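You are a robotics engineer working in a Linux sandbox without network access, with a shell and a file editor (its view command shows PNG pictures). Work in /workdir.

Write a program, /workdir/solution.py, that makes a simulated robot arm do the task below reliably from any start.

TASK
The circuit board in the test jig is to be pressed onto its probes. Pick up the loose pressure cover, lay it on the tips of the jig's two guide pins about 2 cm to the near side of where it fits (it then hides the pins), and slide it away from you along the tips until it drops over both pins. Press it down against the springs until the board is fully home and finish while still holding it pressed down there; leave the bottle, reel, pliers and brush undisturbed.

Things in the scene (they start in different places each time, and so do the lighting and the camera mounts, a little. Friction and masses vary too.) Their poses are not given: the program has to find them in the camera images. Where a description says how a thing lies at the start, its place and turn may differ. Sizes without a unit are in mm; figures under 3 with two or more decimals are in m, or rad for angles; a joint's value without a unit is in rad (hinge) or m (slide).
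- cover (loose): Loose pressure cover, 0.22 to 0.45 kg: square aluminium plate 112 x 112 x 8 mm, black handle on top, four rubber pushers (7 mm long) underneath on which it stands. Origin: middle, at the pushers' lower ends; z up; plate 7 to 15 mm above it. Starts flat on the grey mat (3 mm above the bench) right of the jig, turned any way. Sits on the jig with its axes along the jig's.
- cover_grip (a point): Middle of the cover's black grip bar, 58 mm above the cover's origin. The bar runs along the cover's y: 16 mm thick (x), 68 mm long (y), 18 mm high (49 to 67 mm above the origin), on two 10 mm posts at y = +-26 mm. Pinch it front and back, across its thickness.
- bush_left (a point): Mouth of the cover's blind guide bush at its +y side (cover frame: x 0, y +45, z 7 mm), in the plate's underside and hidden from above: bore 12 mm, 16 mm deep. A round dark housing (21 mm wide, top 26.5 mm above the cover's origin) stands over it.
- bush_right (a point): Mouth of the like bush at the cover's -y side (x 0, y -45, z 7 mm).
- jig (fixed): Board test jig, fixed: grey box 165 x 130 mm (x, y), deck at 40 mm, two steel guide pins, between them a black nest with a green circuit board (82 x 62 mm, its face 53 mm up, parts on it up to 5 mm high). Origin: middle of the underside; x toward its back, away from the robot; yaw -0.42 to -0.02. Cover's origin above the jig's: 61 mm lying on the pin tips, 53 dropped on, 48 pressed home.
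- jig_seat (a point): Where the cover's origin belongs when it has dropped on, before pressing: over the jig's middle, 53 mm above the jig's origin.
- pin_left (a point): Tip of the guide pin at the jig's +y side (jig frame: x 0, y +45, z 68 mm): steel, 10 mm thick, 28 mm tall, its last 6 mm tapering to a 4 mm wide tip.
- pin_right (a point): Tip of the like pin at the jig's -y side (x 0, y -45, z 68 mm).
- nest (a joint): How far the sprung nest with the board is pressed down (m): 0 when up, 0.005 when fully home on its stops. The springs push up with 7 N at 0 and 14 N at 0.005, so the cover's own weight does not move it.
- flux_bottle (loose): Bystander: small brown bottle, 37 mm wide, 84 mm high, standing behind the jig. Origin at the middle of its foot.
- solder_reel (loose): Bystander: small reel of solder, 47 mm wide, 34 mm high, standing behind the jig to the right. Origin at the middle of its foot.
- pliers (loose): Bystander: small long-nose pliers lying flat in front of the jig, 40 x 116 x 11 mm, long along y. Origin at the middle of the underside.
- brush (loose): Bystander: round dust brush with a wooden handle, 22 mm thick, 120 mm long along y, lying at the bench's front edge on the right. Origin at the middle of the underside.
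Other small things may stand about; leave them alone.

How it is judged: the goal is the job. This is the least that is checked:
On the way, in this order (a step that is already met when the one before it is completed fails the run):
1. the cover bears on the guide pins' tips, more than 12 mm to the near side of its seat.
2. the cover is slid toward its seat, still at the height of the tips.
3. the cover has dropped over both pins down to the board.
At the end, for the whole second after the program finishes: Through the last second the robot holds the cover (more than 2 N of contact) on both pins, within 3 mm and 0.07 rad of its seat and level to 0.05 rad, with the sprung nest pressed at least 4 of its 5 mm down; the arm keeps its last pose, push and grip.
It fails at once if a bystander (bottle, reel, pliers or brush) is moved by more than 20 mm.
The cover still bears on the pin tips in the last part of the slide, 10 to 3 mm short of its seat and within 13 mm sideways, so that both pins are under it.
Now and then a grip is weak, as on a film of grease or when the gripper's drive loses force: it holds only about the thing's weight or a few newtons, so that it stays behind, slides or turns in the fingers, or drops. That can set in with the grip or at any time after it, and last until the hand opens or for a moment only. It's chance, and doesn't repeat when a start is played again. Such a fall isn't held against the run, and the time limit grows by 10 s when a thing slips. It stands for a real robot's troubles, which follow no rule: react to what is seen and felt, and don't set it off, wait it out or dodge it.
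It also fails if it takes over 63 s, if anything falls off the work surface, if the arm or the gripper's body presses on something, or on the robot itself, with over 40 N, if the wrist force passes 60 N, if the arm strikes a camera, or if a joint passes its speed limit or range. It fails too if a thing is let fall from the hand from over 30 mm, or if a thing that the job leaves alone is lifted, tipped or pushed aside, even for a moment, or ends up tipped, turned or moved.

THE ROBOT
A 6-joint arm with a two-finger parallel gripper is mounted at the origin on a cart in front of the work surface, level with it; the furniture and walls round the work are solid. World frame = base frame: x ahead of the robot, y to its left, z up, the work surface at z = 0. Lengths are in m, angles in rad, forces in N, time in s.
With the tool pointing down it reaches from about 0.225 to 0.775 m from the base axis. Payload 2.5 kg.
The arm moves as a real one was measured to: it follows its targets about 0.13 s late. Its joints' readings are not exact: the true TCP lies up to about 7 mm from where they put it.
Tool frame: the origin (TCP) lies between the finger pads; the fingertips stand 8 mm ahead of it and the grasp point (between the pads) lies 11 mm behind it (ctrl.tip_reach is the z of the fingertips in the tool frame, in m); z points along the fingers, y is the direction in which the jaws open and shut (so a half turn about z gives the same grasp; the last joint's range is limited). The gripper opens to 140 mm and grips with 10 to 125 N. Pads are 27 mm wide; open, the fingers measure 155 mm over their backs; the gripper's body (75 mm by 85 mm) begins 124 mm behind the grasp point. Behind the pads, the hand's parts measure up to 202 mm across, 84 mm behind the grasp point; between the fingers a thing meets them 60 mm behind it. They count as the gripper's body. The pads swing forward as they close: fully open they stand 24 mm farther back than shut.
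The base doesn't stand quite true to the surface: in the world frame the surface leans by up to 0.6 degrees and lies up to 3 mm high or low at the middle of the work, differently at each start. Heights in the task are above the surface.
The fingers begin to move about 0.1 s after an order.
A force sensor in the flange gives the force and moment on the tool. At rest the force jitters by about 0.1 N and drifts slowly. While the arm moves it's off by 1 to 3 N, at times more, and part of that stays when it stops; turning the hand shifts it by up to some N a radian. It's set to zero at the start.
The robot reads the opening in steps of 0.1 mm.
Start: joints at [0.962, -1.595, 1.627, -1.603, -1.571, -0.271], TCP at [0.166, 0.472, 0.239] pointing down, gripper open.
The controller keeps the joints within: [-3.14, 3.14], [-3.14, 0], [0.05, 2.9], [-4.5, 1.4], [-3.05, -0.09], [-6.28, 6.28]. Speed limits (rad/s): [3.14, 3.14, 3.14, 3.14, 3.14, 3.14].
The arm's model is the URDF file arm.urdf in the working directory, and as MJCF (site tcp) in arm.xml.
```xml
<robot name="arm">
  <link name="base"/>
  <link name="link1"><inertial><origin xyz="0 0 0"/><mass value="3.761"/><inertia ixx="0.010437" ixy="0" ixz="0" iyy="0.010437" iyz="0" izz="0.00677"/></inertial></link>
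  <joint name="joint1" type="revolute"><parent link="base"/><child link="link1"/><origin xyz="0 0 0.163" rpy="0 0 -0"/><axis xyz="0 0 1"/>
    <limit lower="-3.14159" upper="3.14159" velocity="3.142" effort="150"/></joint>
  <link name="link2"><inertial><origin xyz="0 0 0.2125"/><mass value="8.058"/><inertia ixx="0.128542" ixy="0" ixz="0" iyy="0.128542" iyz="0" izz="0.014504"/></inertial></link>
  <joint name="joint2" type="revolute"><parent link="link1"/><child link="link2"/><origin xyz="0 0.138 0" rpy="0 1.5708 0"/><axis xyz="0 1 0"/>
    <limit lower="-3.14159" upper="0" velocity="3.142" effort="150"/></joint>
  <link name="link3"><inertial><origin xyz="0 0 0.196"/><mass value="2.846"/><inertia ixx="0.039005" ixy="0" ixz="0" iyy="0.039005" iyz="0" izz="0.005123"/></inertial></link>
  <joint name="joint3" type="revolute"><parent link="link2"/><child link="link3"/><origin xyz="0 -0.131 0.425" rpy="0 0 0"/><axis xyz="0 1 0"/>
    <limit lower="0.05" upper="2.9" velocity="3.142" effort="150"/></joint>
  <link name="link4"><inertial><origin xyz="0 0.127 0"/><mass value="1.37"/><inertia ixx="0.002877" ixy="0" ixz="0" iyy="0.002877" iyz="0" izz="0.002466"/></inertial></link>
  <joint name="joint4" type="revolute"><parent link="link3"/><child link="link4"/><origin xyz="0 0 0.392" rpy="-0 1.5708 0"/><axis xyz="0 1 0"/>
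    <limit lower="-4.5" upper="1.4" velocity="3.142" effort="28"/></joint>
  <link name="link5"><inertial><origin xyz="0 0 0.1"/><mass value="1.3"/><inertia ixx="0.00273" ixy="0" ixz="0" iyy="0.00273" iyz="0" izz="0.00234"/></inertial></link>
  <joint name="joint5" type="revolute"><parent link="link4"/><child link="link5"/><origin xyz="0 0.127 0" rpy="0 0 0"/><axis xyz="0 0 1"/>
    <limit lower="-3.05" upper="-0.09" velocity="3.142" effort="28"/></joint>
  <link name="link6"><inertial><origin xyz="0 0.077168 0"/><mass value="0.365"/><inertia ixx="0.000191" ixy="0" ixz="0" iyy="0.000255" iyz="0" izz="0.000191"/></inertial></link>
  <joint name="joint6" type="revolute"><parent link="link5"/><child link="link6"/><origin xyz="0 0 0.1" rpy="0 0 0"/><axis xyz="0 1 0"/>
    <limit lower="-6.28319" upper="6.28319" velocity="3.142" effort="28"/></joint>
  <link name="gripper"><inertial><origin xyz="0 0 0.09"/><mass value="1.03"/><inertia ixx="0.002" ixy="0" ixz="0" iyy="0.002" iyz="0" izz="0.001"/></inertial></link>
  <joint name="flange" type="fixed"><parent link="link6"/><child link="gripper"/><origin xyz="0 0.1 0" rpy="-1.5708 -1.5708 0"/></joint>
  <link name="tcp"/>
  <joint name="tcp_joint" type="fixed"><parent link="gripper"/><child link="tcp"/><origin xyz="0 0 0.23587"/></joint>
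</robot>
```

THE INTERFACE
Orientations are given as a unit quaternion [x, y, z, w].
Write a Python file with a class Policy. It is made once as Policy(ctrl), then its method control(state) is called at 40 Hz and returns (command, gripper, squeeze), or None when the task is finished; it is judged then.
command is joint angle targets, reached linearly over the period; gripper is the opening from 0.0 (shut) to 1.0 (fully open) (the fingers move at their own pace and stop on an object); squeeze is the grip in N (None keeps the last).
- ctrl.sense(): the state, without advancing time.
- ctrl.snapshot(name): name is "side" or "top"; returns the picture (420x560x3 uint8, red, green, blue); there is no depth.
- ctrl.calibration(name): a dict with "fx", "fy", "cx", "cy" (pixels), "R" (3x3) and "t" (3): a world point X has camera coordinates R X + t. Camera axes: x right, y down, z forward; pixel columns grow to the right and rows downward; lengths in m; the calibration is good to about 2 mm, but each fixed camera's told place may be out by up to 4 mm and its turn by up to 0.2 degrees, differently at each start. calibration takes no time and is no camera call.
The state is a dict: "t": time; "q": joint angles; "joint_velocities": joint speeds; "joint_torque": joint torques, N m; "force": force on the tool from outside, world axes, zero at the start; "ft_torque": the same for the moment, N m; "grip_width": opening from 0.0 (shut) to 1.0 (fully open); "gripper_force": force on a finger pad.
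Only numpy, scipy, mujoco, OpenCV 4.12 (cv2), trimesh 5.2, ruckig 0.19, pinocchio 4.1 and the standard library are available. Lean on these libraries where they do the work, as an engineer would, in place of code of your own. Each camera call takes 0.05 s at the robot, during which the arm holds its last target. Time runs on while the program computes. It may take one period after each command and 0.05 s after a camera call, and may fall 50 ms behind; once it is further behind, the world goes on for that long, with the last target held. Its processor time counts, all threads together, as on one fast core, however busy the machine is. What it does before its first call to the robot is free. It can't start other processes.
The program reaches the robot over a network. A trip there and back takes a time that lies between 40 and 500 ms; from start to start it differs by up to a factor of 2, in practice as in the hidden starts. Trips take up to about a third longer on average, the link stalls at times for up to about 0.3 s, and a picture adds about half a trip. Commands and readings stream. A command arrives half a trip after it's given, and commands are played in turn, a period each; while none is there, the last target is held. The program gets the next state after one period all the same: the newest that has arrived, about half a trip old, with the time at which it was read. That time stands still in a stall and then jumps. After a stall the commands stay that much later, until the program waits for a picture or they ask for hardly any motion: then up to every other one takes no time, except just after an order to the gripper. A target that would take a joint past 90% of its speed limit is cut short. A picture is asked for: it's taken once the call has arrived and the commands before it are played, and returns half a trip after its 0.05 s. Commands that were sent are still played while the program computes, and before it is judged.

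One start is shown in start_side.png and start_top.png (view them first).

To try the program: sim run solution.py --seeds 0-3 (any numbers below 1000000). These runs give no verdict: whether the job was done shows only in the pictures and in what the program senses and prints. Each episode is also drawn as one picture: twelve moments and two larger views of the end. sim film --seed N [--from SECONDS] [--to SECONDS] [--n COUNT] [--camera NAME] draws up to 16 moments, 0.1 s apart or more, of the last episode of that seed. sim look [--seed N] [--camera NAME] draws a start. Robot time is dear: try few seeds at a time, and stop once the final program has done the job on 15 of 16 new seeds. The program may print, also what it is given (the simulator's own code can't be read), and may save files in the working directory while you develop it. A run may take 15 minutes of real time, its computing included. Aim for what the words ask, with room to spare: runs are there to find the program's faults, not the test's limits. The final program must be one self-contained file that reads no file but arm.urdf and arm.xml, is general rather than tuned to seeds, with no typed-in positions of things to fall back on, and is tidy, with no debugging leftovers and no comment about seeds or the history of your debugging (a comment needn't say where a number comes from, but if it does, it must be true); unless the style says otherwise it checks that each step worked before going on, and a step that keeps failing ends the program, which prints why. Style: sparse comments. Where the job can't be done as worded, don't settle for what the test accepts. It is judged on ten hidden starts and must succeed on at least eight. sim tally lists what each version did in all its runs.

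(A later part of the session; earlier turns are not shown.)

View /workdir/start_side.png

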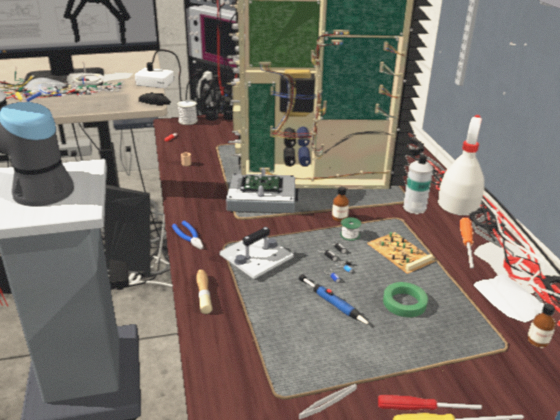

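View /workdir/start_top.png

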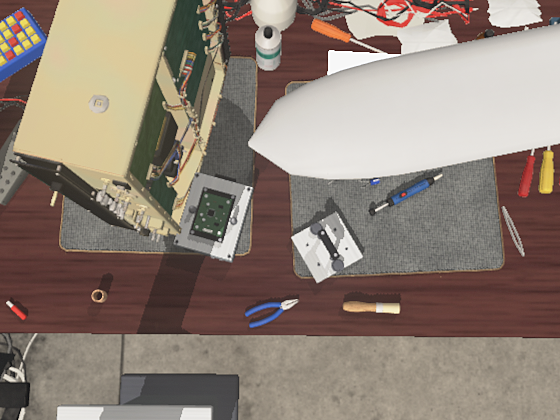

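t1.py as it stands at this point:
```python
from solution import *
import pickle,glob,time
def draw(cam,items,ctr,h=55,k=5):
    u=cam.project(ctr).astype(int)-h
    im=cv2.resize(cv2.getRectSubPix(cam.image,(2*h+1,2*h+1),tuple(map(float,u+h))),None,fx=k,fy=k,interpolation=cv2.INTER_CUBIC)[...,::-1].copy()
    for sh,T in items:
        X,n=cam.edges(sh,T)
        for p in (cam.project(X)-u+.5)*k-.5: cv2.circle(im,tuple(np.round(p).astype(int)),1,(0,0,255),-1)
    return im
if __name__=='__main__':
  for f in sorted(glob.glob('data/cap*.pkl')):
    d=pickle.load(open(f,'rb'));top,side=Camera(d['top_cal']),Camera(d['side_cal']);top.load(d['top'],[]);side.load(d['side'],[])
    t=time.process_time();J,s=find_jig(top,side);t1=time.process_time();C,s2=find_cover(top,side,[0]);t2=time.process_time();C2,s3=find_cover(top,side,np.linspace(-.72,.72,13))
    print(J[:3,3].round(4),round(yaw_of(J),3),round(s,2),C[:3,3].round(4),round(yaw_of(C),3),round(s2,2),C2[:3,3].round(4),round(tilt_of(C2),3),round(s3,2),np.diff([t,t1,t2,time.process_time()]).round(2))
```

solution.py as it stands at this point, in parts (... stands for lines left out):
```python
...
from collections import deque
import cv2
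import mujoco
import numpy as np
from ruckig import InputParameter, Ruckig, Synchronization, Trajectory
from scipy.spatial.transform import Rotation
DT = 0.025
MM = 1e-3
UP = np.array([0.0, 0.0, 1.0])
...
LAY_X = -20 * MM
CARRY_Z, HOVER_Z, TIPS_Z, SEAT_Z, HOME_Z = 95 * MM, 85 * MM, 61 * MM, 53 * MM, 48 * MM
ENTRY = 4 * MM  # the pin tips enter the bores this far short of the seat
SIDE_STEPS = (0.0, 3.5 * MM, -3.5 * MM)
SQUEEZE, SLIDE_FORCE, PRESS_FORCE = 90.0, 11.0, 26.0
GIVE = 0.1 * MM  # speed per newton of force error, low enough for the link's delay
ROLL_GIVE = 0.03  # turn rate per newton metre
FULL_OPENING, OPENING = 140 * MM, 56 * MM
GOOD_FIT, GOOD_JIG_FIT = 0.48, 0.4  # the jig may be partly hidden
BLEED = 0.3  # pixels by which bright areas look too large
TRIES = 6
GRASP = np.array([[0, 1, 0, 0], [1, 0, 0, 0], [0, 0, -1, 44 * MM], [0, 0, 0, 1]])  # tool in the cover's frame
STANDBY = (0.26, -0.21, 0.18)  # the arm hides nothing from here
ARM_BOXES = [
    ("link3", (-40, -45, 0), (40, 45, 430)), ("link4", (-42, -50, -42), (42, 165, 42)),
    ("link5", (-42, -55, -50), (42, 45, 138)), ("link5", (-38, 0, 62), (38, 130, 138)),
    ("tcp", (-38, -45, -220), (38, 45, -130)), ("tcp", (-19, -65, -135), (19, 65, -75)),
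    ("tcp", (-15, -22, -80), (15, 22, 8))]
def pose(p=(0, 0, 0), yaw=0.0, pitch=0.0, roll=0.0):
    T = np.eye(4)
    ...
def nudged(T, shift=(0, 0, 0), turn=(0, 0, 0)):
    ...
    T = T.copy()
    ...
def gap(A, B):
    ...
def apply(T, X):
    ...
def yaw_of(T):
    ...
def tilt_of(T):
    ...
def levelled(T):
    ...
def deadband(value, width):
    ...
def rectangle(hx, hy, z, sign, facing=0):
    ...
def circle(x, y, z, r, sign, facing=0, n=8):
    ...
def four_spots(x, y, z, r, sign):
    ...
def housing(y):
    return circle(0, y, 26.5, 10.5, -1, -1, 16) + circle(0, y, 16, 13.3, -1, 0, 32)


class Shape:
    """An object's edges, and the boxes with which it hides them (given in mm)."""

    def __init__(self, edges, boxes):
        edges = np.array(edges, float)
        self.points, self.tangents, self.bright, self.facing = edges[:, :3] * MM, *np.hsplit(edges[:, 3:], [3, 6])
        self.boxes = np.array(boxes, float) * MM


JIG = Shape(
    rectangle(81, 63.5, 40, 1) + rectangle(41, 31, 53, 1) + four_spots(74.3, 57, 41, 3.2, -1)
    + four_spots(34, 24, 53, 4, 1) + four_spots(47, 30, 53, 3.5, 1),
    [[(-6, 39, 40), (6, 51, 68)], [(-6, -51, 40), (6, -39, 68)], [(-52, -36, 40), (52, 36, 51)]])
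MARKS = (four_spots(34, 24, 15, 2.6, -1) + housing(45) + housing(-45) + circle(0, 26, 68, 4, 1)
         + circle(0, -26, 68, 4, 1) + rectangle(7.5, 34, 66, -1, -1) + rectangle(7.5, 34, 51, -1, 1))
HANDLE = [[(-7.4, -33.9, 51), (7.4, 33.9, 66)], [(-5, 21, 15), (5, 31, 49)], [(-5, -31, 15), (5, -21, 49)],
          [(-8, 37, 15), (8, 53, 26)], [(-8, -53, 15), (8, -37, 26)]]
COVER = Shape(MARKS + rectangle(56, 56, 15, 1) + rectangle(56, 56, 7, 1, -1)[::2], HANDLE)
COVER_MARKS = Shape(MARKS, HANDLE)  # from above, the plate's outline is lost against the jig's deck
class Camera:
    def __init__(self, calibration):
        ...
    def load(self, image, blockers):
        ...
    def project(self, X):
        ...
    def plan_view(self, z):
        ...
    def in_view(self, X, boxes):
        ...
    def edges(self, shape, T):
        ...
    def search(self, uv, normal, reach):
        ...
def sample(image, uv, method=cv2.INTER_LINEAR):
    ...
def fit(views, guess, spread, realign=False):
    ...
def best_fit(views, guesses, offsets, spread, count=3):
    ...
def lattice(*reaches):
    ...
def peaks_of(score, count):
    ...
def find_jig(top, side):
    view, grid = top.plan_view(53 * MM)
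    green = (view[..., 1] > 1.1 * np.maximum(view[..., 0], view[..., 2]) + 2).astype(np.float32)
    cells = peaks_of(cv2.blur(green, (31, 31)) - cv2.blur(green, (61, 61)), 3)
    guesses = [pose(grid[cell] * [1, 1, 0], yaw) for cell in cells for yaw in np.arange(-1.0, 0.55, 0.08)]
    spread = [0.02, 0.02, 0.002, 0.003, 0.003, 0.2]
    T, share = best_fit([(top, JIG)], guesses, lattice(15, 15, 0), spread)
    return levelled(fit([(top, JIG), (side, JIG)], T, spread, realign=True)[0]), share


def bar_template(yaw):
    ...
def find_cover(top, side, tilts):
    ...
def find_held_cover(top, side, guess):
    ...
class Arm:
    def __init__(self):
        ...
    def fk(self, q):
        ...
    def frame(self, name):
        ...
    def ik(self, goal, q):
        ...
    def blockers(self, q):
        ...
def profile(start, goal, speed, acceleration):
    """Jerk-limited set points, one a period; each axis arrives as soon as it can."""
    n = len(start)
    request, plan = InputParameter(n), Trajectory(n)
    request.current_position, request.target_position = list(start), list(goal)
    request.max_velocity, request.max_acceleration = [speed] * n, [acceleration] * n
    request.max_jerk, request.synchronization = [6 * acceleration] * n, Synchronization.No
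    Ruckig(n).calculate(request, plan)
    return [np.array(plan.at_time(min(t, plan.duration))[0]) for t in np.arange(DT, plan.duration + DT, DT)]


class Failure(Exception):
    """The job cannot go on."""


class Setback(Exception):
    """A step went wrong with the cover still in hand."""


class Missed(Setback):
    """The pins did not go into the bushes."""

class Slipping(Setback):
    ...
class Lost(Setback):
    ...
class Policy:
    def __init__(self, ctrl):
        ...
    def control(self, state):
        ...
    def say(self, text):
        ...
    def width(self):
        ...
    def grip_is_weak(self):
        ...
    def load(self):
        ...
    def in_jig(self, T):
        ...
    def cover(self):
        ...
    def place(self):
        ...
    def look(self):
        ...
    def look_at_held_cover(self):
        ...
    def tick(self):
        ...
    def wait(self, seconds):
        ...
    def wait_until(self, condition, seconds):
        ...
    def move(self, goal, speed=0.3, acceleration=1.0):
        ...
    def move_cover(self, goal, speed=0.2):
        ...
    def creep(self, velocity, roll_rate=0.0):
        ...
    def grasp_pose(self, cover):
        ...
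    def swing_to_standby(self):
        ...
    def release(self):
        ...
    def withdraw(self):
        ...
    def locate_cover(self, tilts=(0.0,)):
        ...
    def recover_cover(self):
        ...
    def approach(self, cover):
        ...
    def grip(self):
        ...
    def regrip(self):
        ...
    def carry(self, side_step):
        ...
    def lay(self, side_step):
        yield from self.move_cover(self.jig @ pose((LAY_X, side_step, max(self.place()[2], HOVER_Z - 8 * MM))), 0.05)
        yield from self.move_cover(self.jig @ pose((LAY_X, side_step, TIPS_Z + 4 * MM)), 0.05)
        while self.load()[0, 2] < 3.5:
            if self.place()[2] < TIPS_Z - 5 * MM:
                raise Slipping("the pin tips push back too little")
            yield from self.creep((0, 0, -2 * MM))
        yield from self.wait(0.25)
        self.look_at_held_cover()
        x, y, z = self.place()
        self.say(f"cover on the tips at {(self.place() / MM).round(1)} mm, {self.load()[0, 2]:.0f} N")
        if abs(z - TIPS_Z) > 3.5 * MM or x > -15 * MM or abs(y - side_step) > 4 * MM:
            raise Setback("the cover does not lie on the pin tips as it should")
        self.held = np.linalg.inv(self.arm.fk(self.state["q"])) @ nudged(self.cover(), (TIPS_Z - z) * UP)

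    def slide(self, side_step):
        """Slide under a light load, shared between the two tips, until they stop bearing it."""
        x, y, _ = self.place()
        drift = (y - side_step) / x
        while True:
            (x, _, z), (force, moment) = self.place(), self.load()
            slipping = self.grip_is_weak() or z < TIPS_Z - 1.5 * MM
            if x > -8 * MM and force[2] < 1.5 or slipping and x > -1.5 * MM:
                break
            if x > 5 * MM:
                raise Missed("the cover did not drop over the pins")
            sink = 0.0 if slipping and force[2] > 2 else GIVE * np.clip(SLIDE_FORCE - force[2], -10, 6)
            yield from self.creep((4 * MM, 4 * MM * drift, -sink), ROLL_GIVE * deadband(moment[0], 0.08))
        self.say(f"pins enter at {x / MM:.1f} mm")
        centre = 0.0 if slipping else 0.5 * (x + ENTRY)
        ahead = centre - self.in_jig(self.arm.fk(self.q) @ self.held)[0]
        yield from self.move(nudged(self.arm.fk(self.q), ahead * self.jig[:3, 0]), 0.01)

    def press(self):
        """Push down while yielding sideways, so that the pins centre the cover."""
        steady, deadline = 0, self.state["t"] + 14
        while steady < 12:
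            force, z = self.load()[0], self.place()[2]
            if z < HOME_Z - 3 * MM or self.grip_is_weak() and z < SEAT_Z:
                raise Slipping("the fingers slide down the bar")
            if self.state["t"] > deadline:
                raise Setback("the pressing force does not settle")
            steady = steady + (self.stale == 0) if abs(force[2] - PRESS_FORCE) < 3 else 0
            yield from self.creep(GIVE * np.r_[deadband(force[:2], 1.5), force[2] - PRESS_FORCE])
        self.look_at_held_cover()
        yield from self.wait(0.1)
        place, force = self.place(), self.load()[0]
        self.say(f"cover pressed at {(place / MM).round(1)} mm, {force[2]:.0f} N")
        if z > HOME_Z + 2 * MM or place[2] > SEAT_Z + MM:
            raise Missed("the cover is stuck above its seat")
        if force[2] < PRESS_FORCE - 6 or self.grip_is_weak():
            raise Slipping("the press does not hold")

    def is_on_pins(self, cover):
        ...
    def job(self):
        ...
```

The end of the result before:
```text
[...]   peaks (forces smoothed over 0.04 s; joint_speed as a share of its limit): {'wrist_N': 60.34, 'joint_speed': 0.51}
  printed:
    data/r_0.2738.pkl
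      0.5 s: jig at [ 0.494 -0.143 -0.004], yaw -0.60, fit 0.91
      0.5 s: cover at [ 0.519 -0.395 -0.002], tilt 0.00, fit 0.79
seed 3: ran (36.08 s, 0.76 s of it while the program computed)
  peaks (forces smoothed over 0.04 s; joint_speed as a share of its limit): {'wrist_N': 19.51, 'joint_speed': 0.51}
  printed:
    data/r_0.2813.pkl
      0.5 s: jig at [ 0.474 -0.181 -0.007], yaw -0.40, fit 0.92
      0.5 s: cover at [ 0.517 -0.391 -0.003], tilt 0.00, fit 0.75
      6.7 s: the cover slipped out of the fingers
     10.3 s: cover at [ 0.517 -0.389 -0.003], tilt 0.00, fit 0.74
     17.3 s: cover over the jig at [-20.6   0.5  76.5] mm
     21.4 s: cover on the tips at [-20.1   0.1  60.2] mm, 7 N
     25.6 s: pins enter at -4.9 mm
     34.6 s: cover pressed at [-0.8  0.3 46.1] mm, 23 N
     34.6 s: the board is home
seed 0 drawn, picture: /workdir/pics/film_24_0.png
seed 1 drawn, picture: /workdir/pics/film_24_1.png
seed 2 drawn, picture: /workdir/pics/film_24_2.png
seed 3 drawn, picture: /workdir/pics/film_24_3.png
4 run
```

```bash
cd /workdir; python - <<'E'
s=open('solution.py').read()
s=s.replace("rectangle(81, 63.5, 40, 1)","rectangle(80.5, 63, 40, 1)").replace("[0.02, 0.02, 0.002, 0.003, 0.003, 0.2]","[0.02, 0.02, 0.0003, 0.003, 0.003, 0.2]")
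open('solution.py','w').write(s)
E
python t1.py | cut -c1-90
cat > drop.py <<'E'

_Q=Policy
class Policy(_Q):
    done=False
    def case(s): return int(s.name[9:13])
    def carry(s,side):
        if not s.done and s.case() in(2738,2813):
            y,z={2738:(-.085,.075),2813:(-.11,.06)}[s.case()]
            c=s.arm.fk(s.q)@s.held
            yield from s.move_cover(nudged(c,.09*UP))
            yield from s.move_cover(s.jig@pose((-.01,y,.09),.2))
            yield from s.move_cover(s.jig@pose((-.01,y,z),.2))
            yield from s.wait(.2);s.opening=.07;s.held=None;s.done=True
            yield from s.wait(.5)
            raise Lost('TEST drop')
        if not s.done and s.case()==2870:
            s.done=True;s.jig=s.jig@pose((0,-.0055,0))
        yield from super().carry(side)
    def press(s):
        if not s.done and s.case()==2793:
            s.done=True;s.opening=.0165
        yield from super().press()
E
cat solution.py wrap.py drop.py > dev.py; sim run dev.py --seeds 0-3
```

```text
[ 5.672e-01 -1.618e-01 -2.000e-04] -0.263 0.89 [ 0.4862 -0.4853  0.0024] 3.063 0.85 [ 0.48
[ 0.4934 -0.1456 -0.    ] -0.603 0.92 [ 0.5182 -0.397   0.0014] 2.041 0.79 [ 0.5182 -0.396
[ 0.4991 -0.2464  0.    ] -0.637 0.96 [ 0.4819 -0.4156  0.0026] 0.135 0.82 [ 0.4819 -0.415
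[ 4.724e-01 -1.840e-01 -2.000e-04] -0.405 0.89 [ 0.5159 -0.3935  0.003 ] 1.898 0.77 [ 0.51
[ 5.808e-01 -1.315e-01 -1.000e-04] -0.491 0.81 [ 0.5016 -0.4137  0.0045] 1.506 0.81 [ 0.50
[ 4.436e-01 -1.207e-01 -1.000e-04] -0.528 0.94 [ 4.748e-01 -4.369e-01 -1.000e-04] 1.213 0.
[ 5.598e-01 -2.013e-01 -1.000e-04] -0.554 0.94 [ 0.4728 -0.4241  0.0027] 2.123 0.8 [ 0.472
[ 4.312e-01 -1.303e-01 -1.000e-04] -0.548 0.91 [ 0.4616 -0.4351  0.0014] 1.643 0.79 [ 0.46
seed 0: ran (31.32 s, 0.55 s of it while the program computed)
  peaks (forces smoothed over 0.04 s; joint_speed as a share of its limit): {'wrist_N': 24.57, 'joint_speed': 0.51}
  printed:
    data/r_0.2793.pkl
      0.5 s: jig at [ 0.499 -0.246  0.   ], yaw -0.64, fit 0.96
      0.5 s: cover at [ 0.482 -0.416  0.003], tilt 0.01, fit 0.82
      9.2 s: cover over the jig at [-20.9  -0.7  83.4] mm
     13.5 s: cover on the tips at [-20.    0.1  60.3] mm, 6 N
     18.1 s: pins enter at -4.1 mm
     21.9 s: the fingers slide down the bar
     29.8 s: cover pressed at [-0.2 -0.2 47.2] mm, 24 N
     29.8 s: the board is home
seed 1: ran (42.21 s, 0.92 s of it while the program computed)
  peaks (forces smoothed over 0.04 s; joint_speed as a share of its limit): {'wrist_N': 19.92, 'joint_speed': 0.51}
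  printed:
    data/r_0.2870.pkl
      0.4 s: jig at [ 0.567 -0.162 -0.   ], yaw -0.26, fit 0.89
      0.4 s: cover at [ 0.486 -0.485  0.002], tilt 0.00, fit 0.85
     10.1 s: cover over the jig at [-22.6  -1.4  86. ] mm
     14.1 s: cover on the tips at [-19.9   0.3  60.7] mm, 8 N
     20.7 s: the cover did not drop over the pins
     22.8 s: cover over the jig at [-20.7   3.4  84.2] mm
     26.8 s: cover on the tips at [-19.9   3.4  61.2] mm, 7 N
     31.5 s: pins enter at -3.2 mm
     40.8 s: cover pressed at [ 0.3  5.  47.3] mm, 24 N
     40.8 s: the board is home
seed 2: ran (38.25 s, 2.16 s of it while the program computed)
  peaks (forces smoothed over 0.04 s; joint_speed as a share of its limit): {'wrist_N': 22.12, 'joint_speed': 0.51}
  printed:
    data/r_0.2738.pkl
      0.5 s: jig at [ 0.493 -0.146 -0.   ], yaw -0.60, fit 0.92
      0.5 s: cover at [ 0.518 -0.397  0.001], tilt 0.00, fit 0.79
      9.6 s: TEST drop
     12.1 s: cover at [ 0.422 -0.246  0.02 ], tilt 0.00, fit 0.25
     12.1 s: cover at [ 0.44  -0.21   0.029], tilt 0.70, fit 0.78
     19.6 s: cover over the jig at [-20.9   1.3  85. ] mm
     23.3 s: cover on the tips at [-20.3  -0.   61.8] mm, 7 N
     28.0 s: pins enter at -4.0 mm
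     36.8 s: cover pressed at [ 0.3  0.3 47.8] mm, 24 N
     36.8 s: the board is home
seed 3: ran (37.75 s, 0.82 s of it while the program computed)
  peaks (forces smoothed over 0.04 s; joint_speed as a share of its limit): {'wrist_N': 20.77, 'joint_speed': 0.51}
  printed:
    data/r_0.2813.pkl
      0.5 s: jig at [ 0.472 -0.184 -0.   ], yaw -0.40, fit 0.89
      0.5 s: cover at [ 0.516 -0.394  0.003], tilt 0.00, fit 0.77
      9.8 s: TEST drop
     12.4 s: cover at [ 0.418 -0.297 -0.001], tilt 0.00, fit 0.84
     18.6 s: cover over the jig at [-19.8  -0.4  83. ] mm
     23.2 s: cover on the tips at [-19.9   0.1  59.8] mm, 9 N
     27.5 s: pins enter at -4.7 mm
     36.3 s: cover pressed at [-1.  -0.1 46.8] mm, 24 N
     36.3 s: the board is home
seed 0 drawn, picture: /workdir/pics/film_28_0.png
seed 1 drawn, picture: /workdir/pics/film_28_1.png
seed 2 drawn, picture: /workdir/pics/film_28_2.png
seed 3 drawn, picture: /workdir/pics/film_28_3.png
4 run
```

```bash
cd /workdir; python - <<'E'
s=open('solution.py').read()
def R(a,b):
    global s
    assert s.count(a)==1,a
    s=s.replace(a,b)
R("if x > -8 * MM and force[2] < 1.5 or slipping and x > -1.5 * MM:","entered = x > -8 * MM and (force[2] < 1.5 or force[0] < -15)\n            if entered or (slipping and x > -1.5 * MM):")
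R("if z > HOME_Z + 2 * MM or place[2] > SEAT_Z + MM:","if min(z, place[2]) > HOME_Z + 2 * MM or place[2] > SEAT_Z + MM:")
R("if z < HOME_Z - 3 * MM or self.grip_is_weak() and z < SEAT_Z:","if z < HOME_Z - 3 * MM or (self.grip_is_weak() and z < SEAT_Z):")
R('''        yield from self.move_cover(self.jig @ pose((LAY_X, side_step, max(self.place()[2], HOVER_Z - 8 * MM))), 0.05)
        yield from self.move_cover(self.jig @ pose((LAY_X, side_step, TIPS_Z + 4 * MM)), 0.05)
''','''        for height in (TIPS_Z + 16 * MM, TIPS_Z + 4 * MM):
            yield from self.move_cover(self.jig @ pose((LAY_X, side_step, height)), 0.05)
''')
R('''    """A step went wrong with the cover still in hand."""''','''    """A step went wrong and can be tried again."""''')
R("centre = 0.0 if slipping else 0.5 * (x + ENTRY)","centre = 0.0 if slipping else 0.5 * min(x + ENTRY, ENTRY)  # halfway between seen and felt")
open('solution.py','w').write(s)
E
awk 'length>120' solution.py; python -m pyflakes solution.py 2>&1 | head; sed -n '1,150p' solution.py | head -40; sim run solution.py --seeds 1000-1007
```

```text
"""Pick up the pressure cover, slide it over the jig's guide pins and press the board home."""
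from collections import deque

import cv2
import mujoco
import numpy as np
from ruckig import InputParameter, Ruckig, Synchronization, Trajectory
from scipy.spatial.transform import Rotation

DT = 0.025
MM = 1e-3
UP = np.array([0.0, 0.0, 1.0])

# The cover's origin in the jig's frame.
LAY_X = -20 * MM
CARRY_Z, HOVER_Z, TIPS_Z, SEAT_Z, HOME_Z = 95 * MM, 85 * MM, 61 * MM, 53 * MM, 48 * MM
ENTRY = 4 * MM  # the pin tips enter the bores this far short of the seat
SIDE_STEPS = (0.0, 3.5 * MM, -3.5 * MM)

SQUEEZE, SLIDE_FORCE, PRESS_FORCE = 90.0, 11.0, 26.0
GIVE = 0.1 * MM  # speed per newton of force error, low enough for the link's delay
ROLL_GIVE = 0.03  # turn rate per newton metre
FULL_OPENING, OPENING = 140 * MM, 56 * MM
GOOD_FIT, GOOD_JIG_FIT = 0.48, 0.4  # the jig may be partly hidden
BLEED = 0.3  # pixels by which bright areas look too large
TRIES = 6

GRASP = np.array([[0, 1, 0, 0], [1, 0, 0, 0], [0, 0, -1, 44 * MM], [0, 0, 0, 1]])  # tool in the cover's frame
STANDBY = (0.26, -0.21, 0.18)  # the arm hides nothing from here
ARM_BOXES = [
    ("link3", (-40, -45, 0), (40, 45, 430)), ("link4", (-42, -50, -42), (42, 165, 42)),
    ("link5", (-42, -55, -50), (42, 45, 138)), ("link5", (-38, 0, 62), (38, 130, 138)),
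    ("tcp", (-38, -45, -220), (38, 45, -130)), ("tcp", (-19, -65, -135), (19, 65, -75)),
    ("tcp", (-15, -22, -80), (15, 22, 8))]


def pose(p=(0, 0, 0), yaw=0.0, pitch=0.0, roll=0.0):
    T = np.eye(4)
    T[:3, :3] = Rotation.from_euler("ZYX", [yaw, pitch, roll]).as_matrix()
    T[:3, 3] = p
seed 1000: ran (29.78 s, 0.85 s of it while the program computed)
  peaks (forces smoothed over 0.04 s; joint_speed as a share of its limit): {'wrist_N': 22.0, 'joint_speed': 0.51}
  printed:
      0.6 s: jig at [ 0.456 -0.192 -0.   ], yaw -0.36, fit 0.95
      0.6 s: cover at [ 0.469 -0.492  0.004], tilt 0.00, fit 0.82
     10.6 s: cover over the jig at [-21.6   0.8  85.5] mm
     15.2 s: cover on the tips at [-20.1   0.   60. ] mm, 7 N
     19.7 s: pins enter at -5.1 mm
     28.3 s: cover pressed at [-0.8  0.4 46.7] mm, 25 N
     28.3 s: the board is home
seed 1001: ran (28.39 s, 0.78 s of it while the program computed)
  peaks (forces smoothed over 0.04 s; joint_speed as a share of its limit): {'wrist_N': 20.68, 'joint_speed': 0.51}
  printed:
      0.4 s: jig at [ 0.545 -0.256 -0.   ], yaw -0.30, fit 0.90
      0.4 s: cover at [ 0.476 -0.451  0.003], tilt 0.00, fit 0.86
      9.2 s: cover over the jig at [-20.3  -1.2  82.4] mm
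     13.6 s: cover on the tips at [-20.    0.3  60.2] mm, 7 N
     18.0 s: pins enter at -4.3 mm
     27.0 s: cover pressed at [-0.7  0.1 46.9] mm, 24 N
     27.0 s: the board is home
seed 1002: ran (29.38 s, 0.48 s of it while the program computed)
  peaks (forces smoothed over 0.04 s; joint_speed as a share of its limit): {'wrist_N': 22.1, 'joint_speed': 0.51}
  printed:
      0.5 s: jig at [ 0.512 -0.153 -0.   ], yaw -0.48, fit 0.90
      0.5 s: cover at [ 0.474 -0.468  0.005], tilt 0.00, fit 0.83
     10.1 s: cover over the jig at [-20.6  -0.1  84.1] mm
     14.5 s: cover on the tips at [-19.8   0.3  60.5] mm, 7 N
     18.8 s: pins enter at -4.6 mm
     27.9 s: cover pressed at [-0.1 -0.5 47.6] mm, 24 N
     27.9 s: the board is home
seed 1003: ran (28.1 s, 0.56 s of it while the program computed)
  peaks (forces smoothed over 0.04 s; joint_speed as a share of its limit): {'wrist_N': 21.59, 'joint_speed': 0.51}
  printed:
      0.4 s: jig at [ 0.441 -0.126 -0.   ], yaw -0.38, fit 0.94
      0.4 s: cover at [ 0.533 -0.392  0.001], tilt 0.00, fit 0.82
      9.6 s: cover over the jig at [-23.5  -1.6  86.2] mm
     13.7 s: cover on the tips at [-19.8  -0.   60.5] mm, 8 N
     18.4 s: pins enter at -3.9 mm
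     26.7 s: cover pressed at [-0.1  0.3 47.4] mm, 24 N
     26.7 s: the board is home
seed 1004: ran (27.9 s, 0.57 s of it while the program computed)
  peaks (forces smoothed over 0.04 s; joint_speed as a share of its limit): {'wrist_N': 21.29, 'joint_speed': 0.51}
  printed:
      0.4 s: jig at [ 0.53 -0.21 -0.  ], yaw -0.32, fit 0.90
      0.4 s: cover at [ 0.478 -0.415  0.002], tilt 0.00, fit 0.80
      9.1 s: cover over the jig at [-21.5  -1.1  84.2] mm
     13.2 s: cover on the tips at [-19.8  -0.1  60.5] mm, 7 N
     17.4 s: pins enter at -4.6 mm
     26.5 s: cover pressed at [-0.6  0.1 47.4] mm, 24 N
     26.5 s: the board is home
seed 1005: ran (28.63 s, 0.61 s of it while the program computed)
  peaks (forces smoothed over 0.04 s; joint_speed as a share of its limit): {'wrist_N': 22.18, 'joint_speed': 0.51}
  printed:
      0.5 s: jig at [ 0.496 -0.141 -0.   ], yaw -0.38, fit 0.90
      0.5 s: cover at [ 0.5   -0.406  0.002], tilt 0.00, fit 0.79
      9.5 s: cover over the jig at [-20.2  -1.9  83.6] mm
     13.9 s: cover on the tips at [-20.1  -0.2  60.1] mm, 8 N
     18.6 s: pins enter at -4.0 mm
     27.2 s: cover pressed at [-0.4 -0.2 47.5] mm, 24 N
     27.2 s: the board is home
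seed 1006: ran (35.6 s, 0.88 s of it while the program computed)
  peaks (forces smoothed over 0.04 s; joint_speed as a share of its limit): {'wrist_N': 20.77, 'joint_speed': 0.51}
  printed:
      0.5 s: jig at [ 0.548 -0.191 -0.   ], yaw -0.26, fit 0.91
      0.5 s: cover at [ 0.481 -0.381  0.001], tilt 0.01, fit 0.79
      6.6 s: the cover slipped out of the fingers
      9.9 s: cover at [ 0.481 -0.381  0.001], tilt 0.01, fit 0.80
     16.5 s: cover over the jig at [-23.1  -1.4  83.7] mm
     20.5 s: cover on the tips at [-20.    0.3  60.6] mm, 6 N
     25.2 s: pins enter at -4.0 mm
     34.1 s: cover pressed at [ 0.   0.8 49.4] mm, 24 N
     34.1 s: the board is home
seed 1007: ran (28.58 s, 0.58 s of it while the program computed)
  peaks (forces smoothed over 0.04 s; joint_speed as a share of its limit): {'wrist_N': 20.72, 'joint_speed': 0.51}
  printed:
      0.5 s: jig at [ 0.461 -0.172 -0.   ], yaw -0.46, fit 0.93
      0.5 s: cover at [ 0.487 -0.457  0.004], tilt 0.00, fit 0.77
      9.8 s: cover over the jig at [-22.9  -2.5  85.4] mm
     13.7 s: cover on the tips at [-20.1   0.4  60.7] mm, 7 N
     18.1 s: pins enter at -4.7 mm
     27.1 s: cover pressed at [-0.4 -0.  47.7] mm, 24 N
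     27.1 s: the board is home
seed 1000 drawn, picture: /workdir/pics/film_36_1000.png
seed 1001 drawn, picture: /workdir/pics/film_36_1001.png
seed 1002 drawn, picture: /workdir/pics/film_36_1002.png
seed 1003 drawn, picture: /workdir/pics/film_36_1003.png
seed 1004 drawn, picture: /workdir/pics/film_36_1004.png
seed 1005 drawn, picture: /workdir/pics/film_36_1005.png
seed 1006 drawn, picture: /workdir/pics/film_36_1006.png
seed 1007 drawn, picture: /workdir/pics/film_36_1007.png
8 run
```

```bash
cd /workdir; sim run solution.py --seeds 1008-1015 | grep -v "drawn\|printed"; sim tally; sim film --seed 1000 --from 14 --to 29.7 --n 8 --camera side
```

View /workdir/pics/film_36_1006.png

```text
seed 1008: ran (29.12 s, 0.64 s of it while the program computed)
  peaks (forces smoothed over 0.04 s; joint_speed as a share of its limit): {'wrist_N': 21.54, 'joint_speed': 0.51}
      0.6 s: jig at [ 0.498 -0.225 -0.   ], yaw -0.25, fit 0.91
      0.6 s: cover at [ 0.54  -0.416  0.002], tilt 0.00, fit 0.79
      9.7 s: cover over the jig at [-20.4  -0.7  84.9] mm
     14.3 s: cover on the tips at [-19.8  -0.3  60.4] mm, 8 N
     18.6 s: pins enter at -4.6 mm
     27.6 s: cover pressed at [-0.5  0.3 47.2] mm, 24 N
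     27.6 s: the board is home
seed 1009: ran (27.87 s, 0.51 s of it while the program computed)
  peaks (forces smoothed over 0.04 s; joint_speed as a share of its limit): {'wrist_N': 20.53, 'joint_speed': 0.51}
      0.4 s: jig at [ 0.578 -0.226 -0.   ], yaw -0.44, fit 0.90
      0.4 s: cover at [ 0.485 -0.412  0.003], tilt 0.00, fit 0.82
      9.0 s: cover over the jig at [-19.8  -0.6  83. ] mm
     13.0 s: cover on the tips at [-19.9   0.2  60.5] mm, 7 N
     17.4 s: pins enter at -4.4 mm
     26.4 s: cover pressed at [-0.3 -0.2 47.9] mm, 24 N
     26.4 s: the board is home
seed 1010: ran (36.5 s, 0.92 s of it while the program computed)
  peaks (forces smoothed over 0.04 s; joint_speed as a share of its limit): {'wrist_N': 24.08, 'joint_speed': 0.51}
      0.4 s: jig at [ 0.526 -0.196 -0.   ], yaw -0.25, fit 0.90
      0.4 s: cover at [ 0.492 -0.433  0.002], tilt 0.00, fit 0.76
      9.5 s: cover over the jig at [-25.9   4.3  83.2] mm
     14.2 s: cover on the tips at [-19.5  -0.1  59.6] mm, 7 N
     18.5 s: pins enter at -4.2 mm
     27.1 s: the fingers slide down the bar
     35.1 s: cover pressed at [-0.4 -0.1 46.8] mm, 24 N
     35.1 s: the board is home
seed 1011: ran (29.16 s, 0.53 s of it while the program computed)
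  peaks (forces smoothed over 0.04 s; joint_speed as a share of its limit): {'wrist_N': 21.49, 'joint_speed': 0.51}
      0.5 s: jig at [ 0.511 -0.112 -0.   ], yaw -0.61, fit 0.83
      0.5 s: cover at [ 0.52  -0.389  0.003], tilt 0.00, fit 0.78
      9.7 s: cover over the jig at [-17.8  -1.   83.3] mm
     14.3 s: cover on the tips at [-19.9  -0.1  59.8] mm, 8 N
     18.7 s: pins enter at -4.1 mm
     27.7 s: cover pressed at [-0.3  0.4 46.9] mm, 24 N
     27.7 s: the board is home
seed 1012: ran (28.53 s, 0.68 s of it while the program computed)
  peaks (forces smoothed over 0.04 s; joint_speed as a share of its limit): {'wrist_N': 19.15, 'joint_speed': 0.51}
      0.5 s: jig at [ 0.472 -0.153 -0.   ], yaw -0.30, fit 0.93
      0.5 s: cover at [ 0.491 -0.428  0.004], tilt 0.00, fit 0.80
      9.7 s: cover over the jig at [-20.9   3.8  85.3] mm
     13.8 s: cover on the tips at [-19.8  -0.3  61.1] mm, 8 N
     18.1 s: pins enter at -4.8 mm
     27.1 s: cover pressed at [-0.4  0.3 47.6] mm, 24 N
     27.1 s: the board is home
seed 1013: ran (30.07 s, 0.69 s of it while the program computed)
  peaks (forces smoothed over 0.04 s; joint_speed as a share of its limit): {'wrist_N': 24.13, 'joint_speed': 0.51}
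      0.7 s: jig at [ 0.444 -0.118 -0.   ], yaw -0.42, fit 0.94
      0.7 s: cover at [ 0.482 -0.456  0.002], tilt 0.01, fit 0.84
     10.6 s: cover over the jig at [-23.4  -1.   82.8] mm
     15.5 s: cover on the tips at [-19.6  -0.1  59.9] mm, 9 N
     20.0 s: pins enter at -3.9 mm
     28.5 s: cover pressed at [-0.1 -0.2 46.8] mm, 25 N
     28.5 s: the board is home
seed 1014: ran (65.44 s, 1.47 s of it while the program computed)
  peaks (forces smoothed over 0.04 s; joint_speed as a share of its limit): {'wrist_N': 13.92, 'joint_speed': 0.51}
      0.4 s: jig at [ 0.57  -0.199 -0.   ], yaw -0.35, fit 0.95
      0.4 s: cover at [ 0.48  -0.407  0.001], tilt 0.00, fit 0.58
      9.3 s: cover over the jig at [-23.8  -0.7  77.3] mm
     14.9 s: the pin tips push back too little
     19.0 s: no clear view of the cover in the hand (fit 0.43)
     19.0 s: cover over the jig at [-20.2   0.1  84.7] mm
     24.6 s: the pin tips push back too little
     28.7 s: cover over the jig at [-23.8  -0.6  84.8] mm
     34.3 s: the pin tips push back too little
     38.3 s: no clear view of the cover in the hand (fit 0.44)
     38.3 s: cover over the jig at [-20.2   0.1  84.7] mm
     44.1 s: the pin tips push back too little
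     48.1 s: no clear view of the cover in the hand (fit 0.35)
     48.1 s: cover over the jig at [-20.2   0.1  84.7] mm
     51.2 s: cover on the tips at [-25.8   1.1  58.9] mm, 1 N
     56.3 s: pins enter at -7.9 mm
     63.3 s: the fingers slide down the bar
     64.0 s: no clear view of the cover in the hand (fit 0.48)
     64.0 s: the cover is not where the hand is
     64.0 s: giving up: 6 tries failed, the last because the cover is not where the hand is
seed 1015: ran (33.31 s, 0.75 s of it while the program computed)
  peaks (forces smoothed over 0.04 s; joint_speed as a share of its limit): {'wrist_N': 19.42, 'joint_speed': 0.51}
      0.4 s: jig at [ 0.611 -0.151 -0.   ], yaw -0.60, fit 0.85
      0.4 s: cover at [ 0.542 -0.382  0.001], tilt 0.00, fit 0.82
      9.3 s: cover over the jig at [-25.9   2.7  86.5] mm
     11.8 s: cover on the tips at [-22.4   5.1  60.9] mm, 7 N
     11.8 s: the cover does not lie on the pin tips as it should
     13.6 s: cover over the jig at [-20.4   0.5  84.1] mm
     17.9 s: cover on the tips at [-20.1   0.2  60.4] mm, 7 N
     22.4 s: pins enter at -4.6 mm
     31.9 s: cover pressed at [ 0.2  0.2 47.3] mm, 24 N
     31.9 s: the board is home
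8 run
version 1, cap.py: 8 runs, on seeds 0-7; peak wrist force 0 N, highest fall 0 mm, largest shift of a thing to be left alone 0 mm
version 2, e1.py: 2 runs, on seeds 0,6; peak wrist force 63 N, highest fall 0 mm, largest shift of a thing to be left alone 0 mm
version 3, e1.py: 2 runs, on seeds 0,6; peak wrist force 8 N, highest fall 0 mm, largest shift of a thing to be left alone 0 mm
version 4, dev.py: 4 runs, on seeds 0-3; peak wrist force 25 N, highest fall 12 mm, largest shift of a thing to be left alone 0 mm
version 5, dev.py: 4 runs, on seeds 104,115,121,125; peak wrist force 22 N, highest fall 0 mm, largest shift of a thing to be left alone 0 mm
version 6, dev.py: 4 runs, on seeds 0-3; peak wrist force 60 N, highest fall 4 mm, largest shift of a thing to be left alone 0 mm
version 7, dev.py: 4 runs, on seeds 0-3; peak wrist force 25 N, highest fall 12 mm, largest shift of a thing to be left alone 0 mm
version 8, solution.py as it stands: 16 runs, on seeds 1000-1015; peak wrist force 24 N, highest fall 2 mm, largest shift of a thing to be left alone 0 mm
picture: /workdir/pics/part_0_1000.png
```

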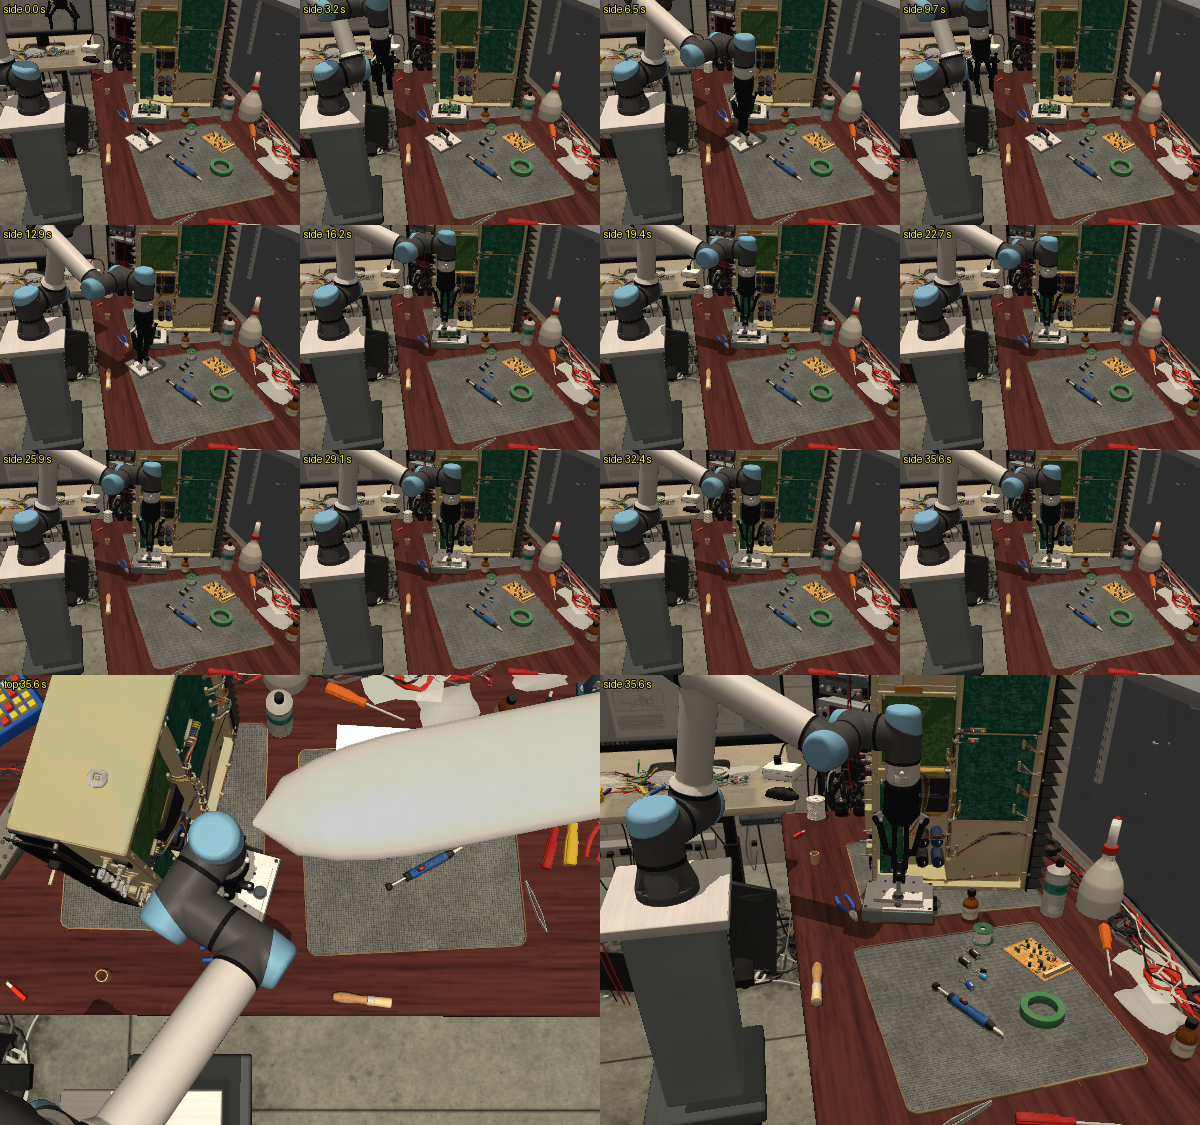

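```bash
cd /workdir; cp solution.py v8.py; cat > short.py <<'E'

_Q=Policy
class Policy(_Q):
    def control(s,st):
        r=super().control(st)
        if st['t']>20: s.dump(); return None
        return r
E
sim film --seed 1015 --from 8.5 --to 13 --n 8 --camera side; cat solution.py wrap.py short.py > dev.py; sim run dev.py --seeds 1014,1015
```

```text
picture: /workdir/pics/part_1_1015.png
seed 1014: ran (21.47 s, 0.82 s of it while the program computed)
  peaks (forces smoothed over 0.04 s; joint_speed as a share of its limit): {'wrist_N': 11.38, 'joint_speed': 0.51}
  printed:
    data/r_0.3160.pkl
      0.4 s: jig at [ 0.57  -0.199 -0.   ], yaw -0.35, fit 0.95
      0.4 s: cover at [ 0.48  -0.407  0.001], tilt 0.00, fit 0.58
      9.4 s: cover over the jig at [-23.9  -0.9  77.4] mm
     15.0 s: the pin tips push back too little
     19.1 s: cover over the jig at [-24.1  -1.1  76.2] mm
seed 1015: ran (21.45 s, 0.55 s of it while the program computed)
  peaks (forces smoothed over 0.04 s; joint_speed as a share of its limit): {'wrist_N': 11.23, 'joint_speed': 0.51}
  printed:
    data/r_0.3010.pkl
      0.4 s: jig at [ 0.611 -0.151 -0.   ], yaw -0.60, fit 0.85
      0.4 s: cover at [ 0.542 -0.382  0.001], tilt 0.00, fit 0.82
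      9.4 s: cover over the jig at [-25.8   2.5  86.6] mm
     11.8 s: cover on the tips at [-21.1   1.1  63.1] mm, 6 N
     18.8 s: pins enter at 3.7 mm
seed 1014 drawn, picture: /workdir/pics/film_46_1014.png
seed 1015 drawn, picture: /workdir/pics/film_46_1015.png
2 run
```

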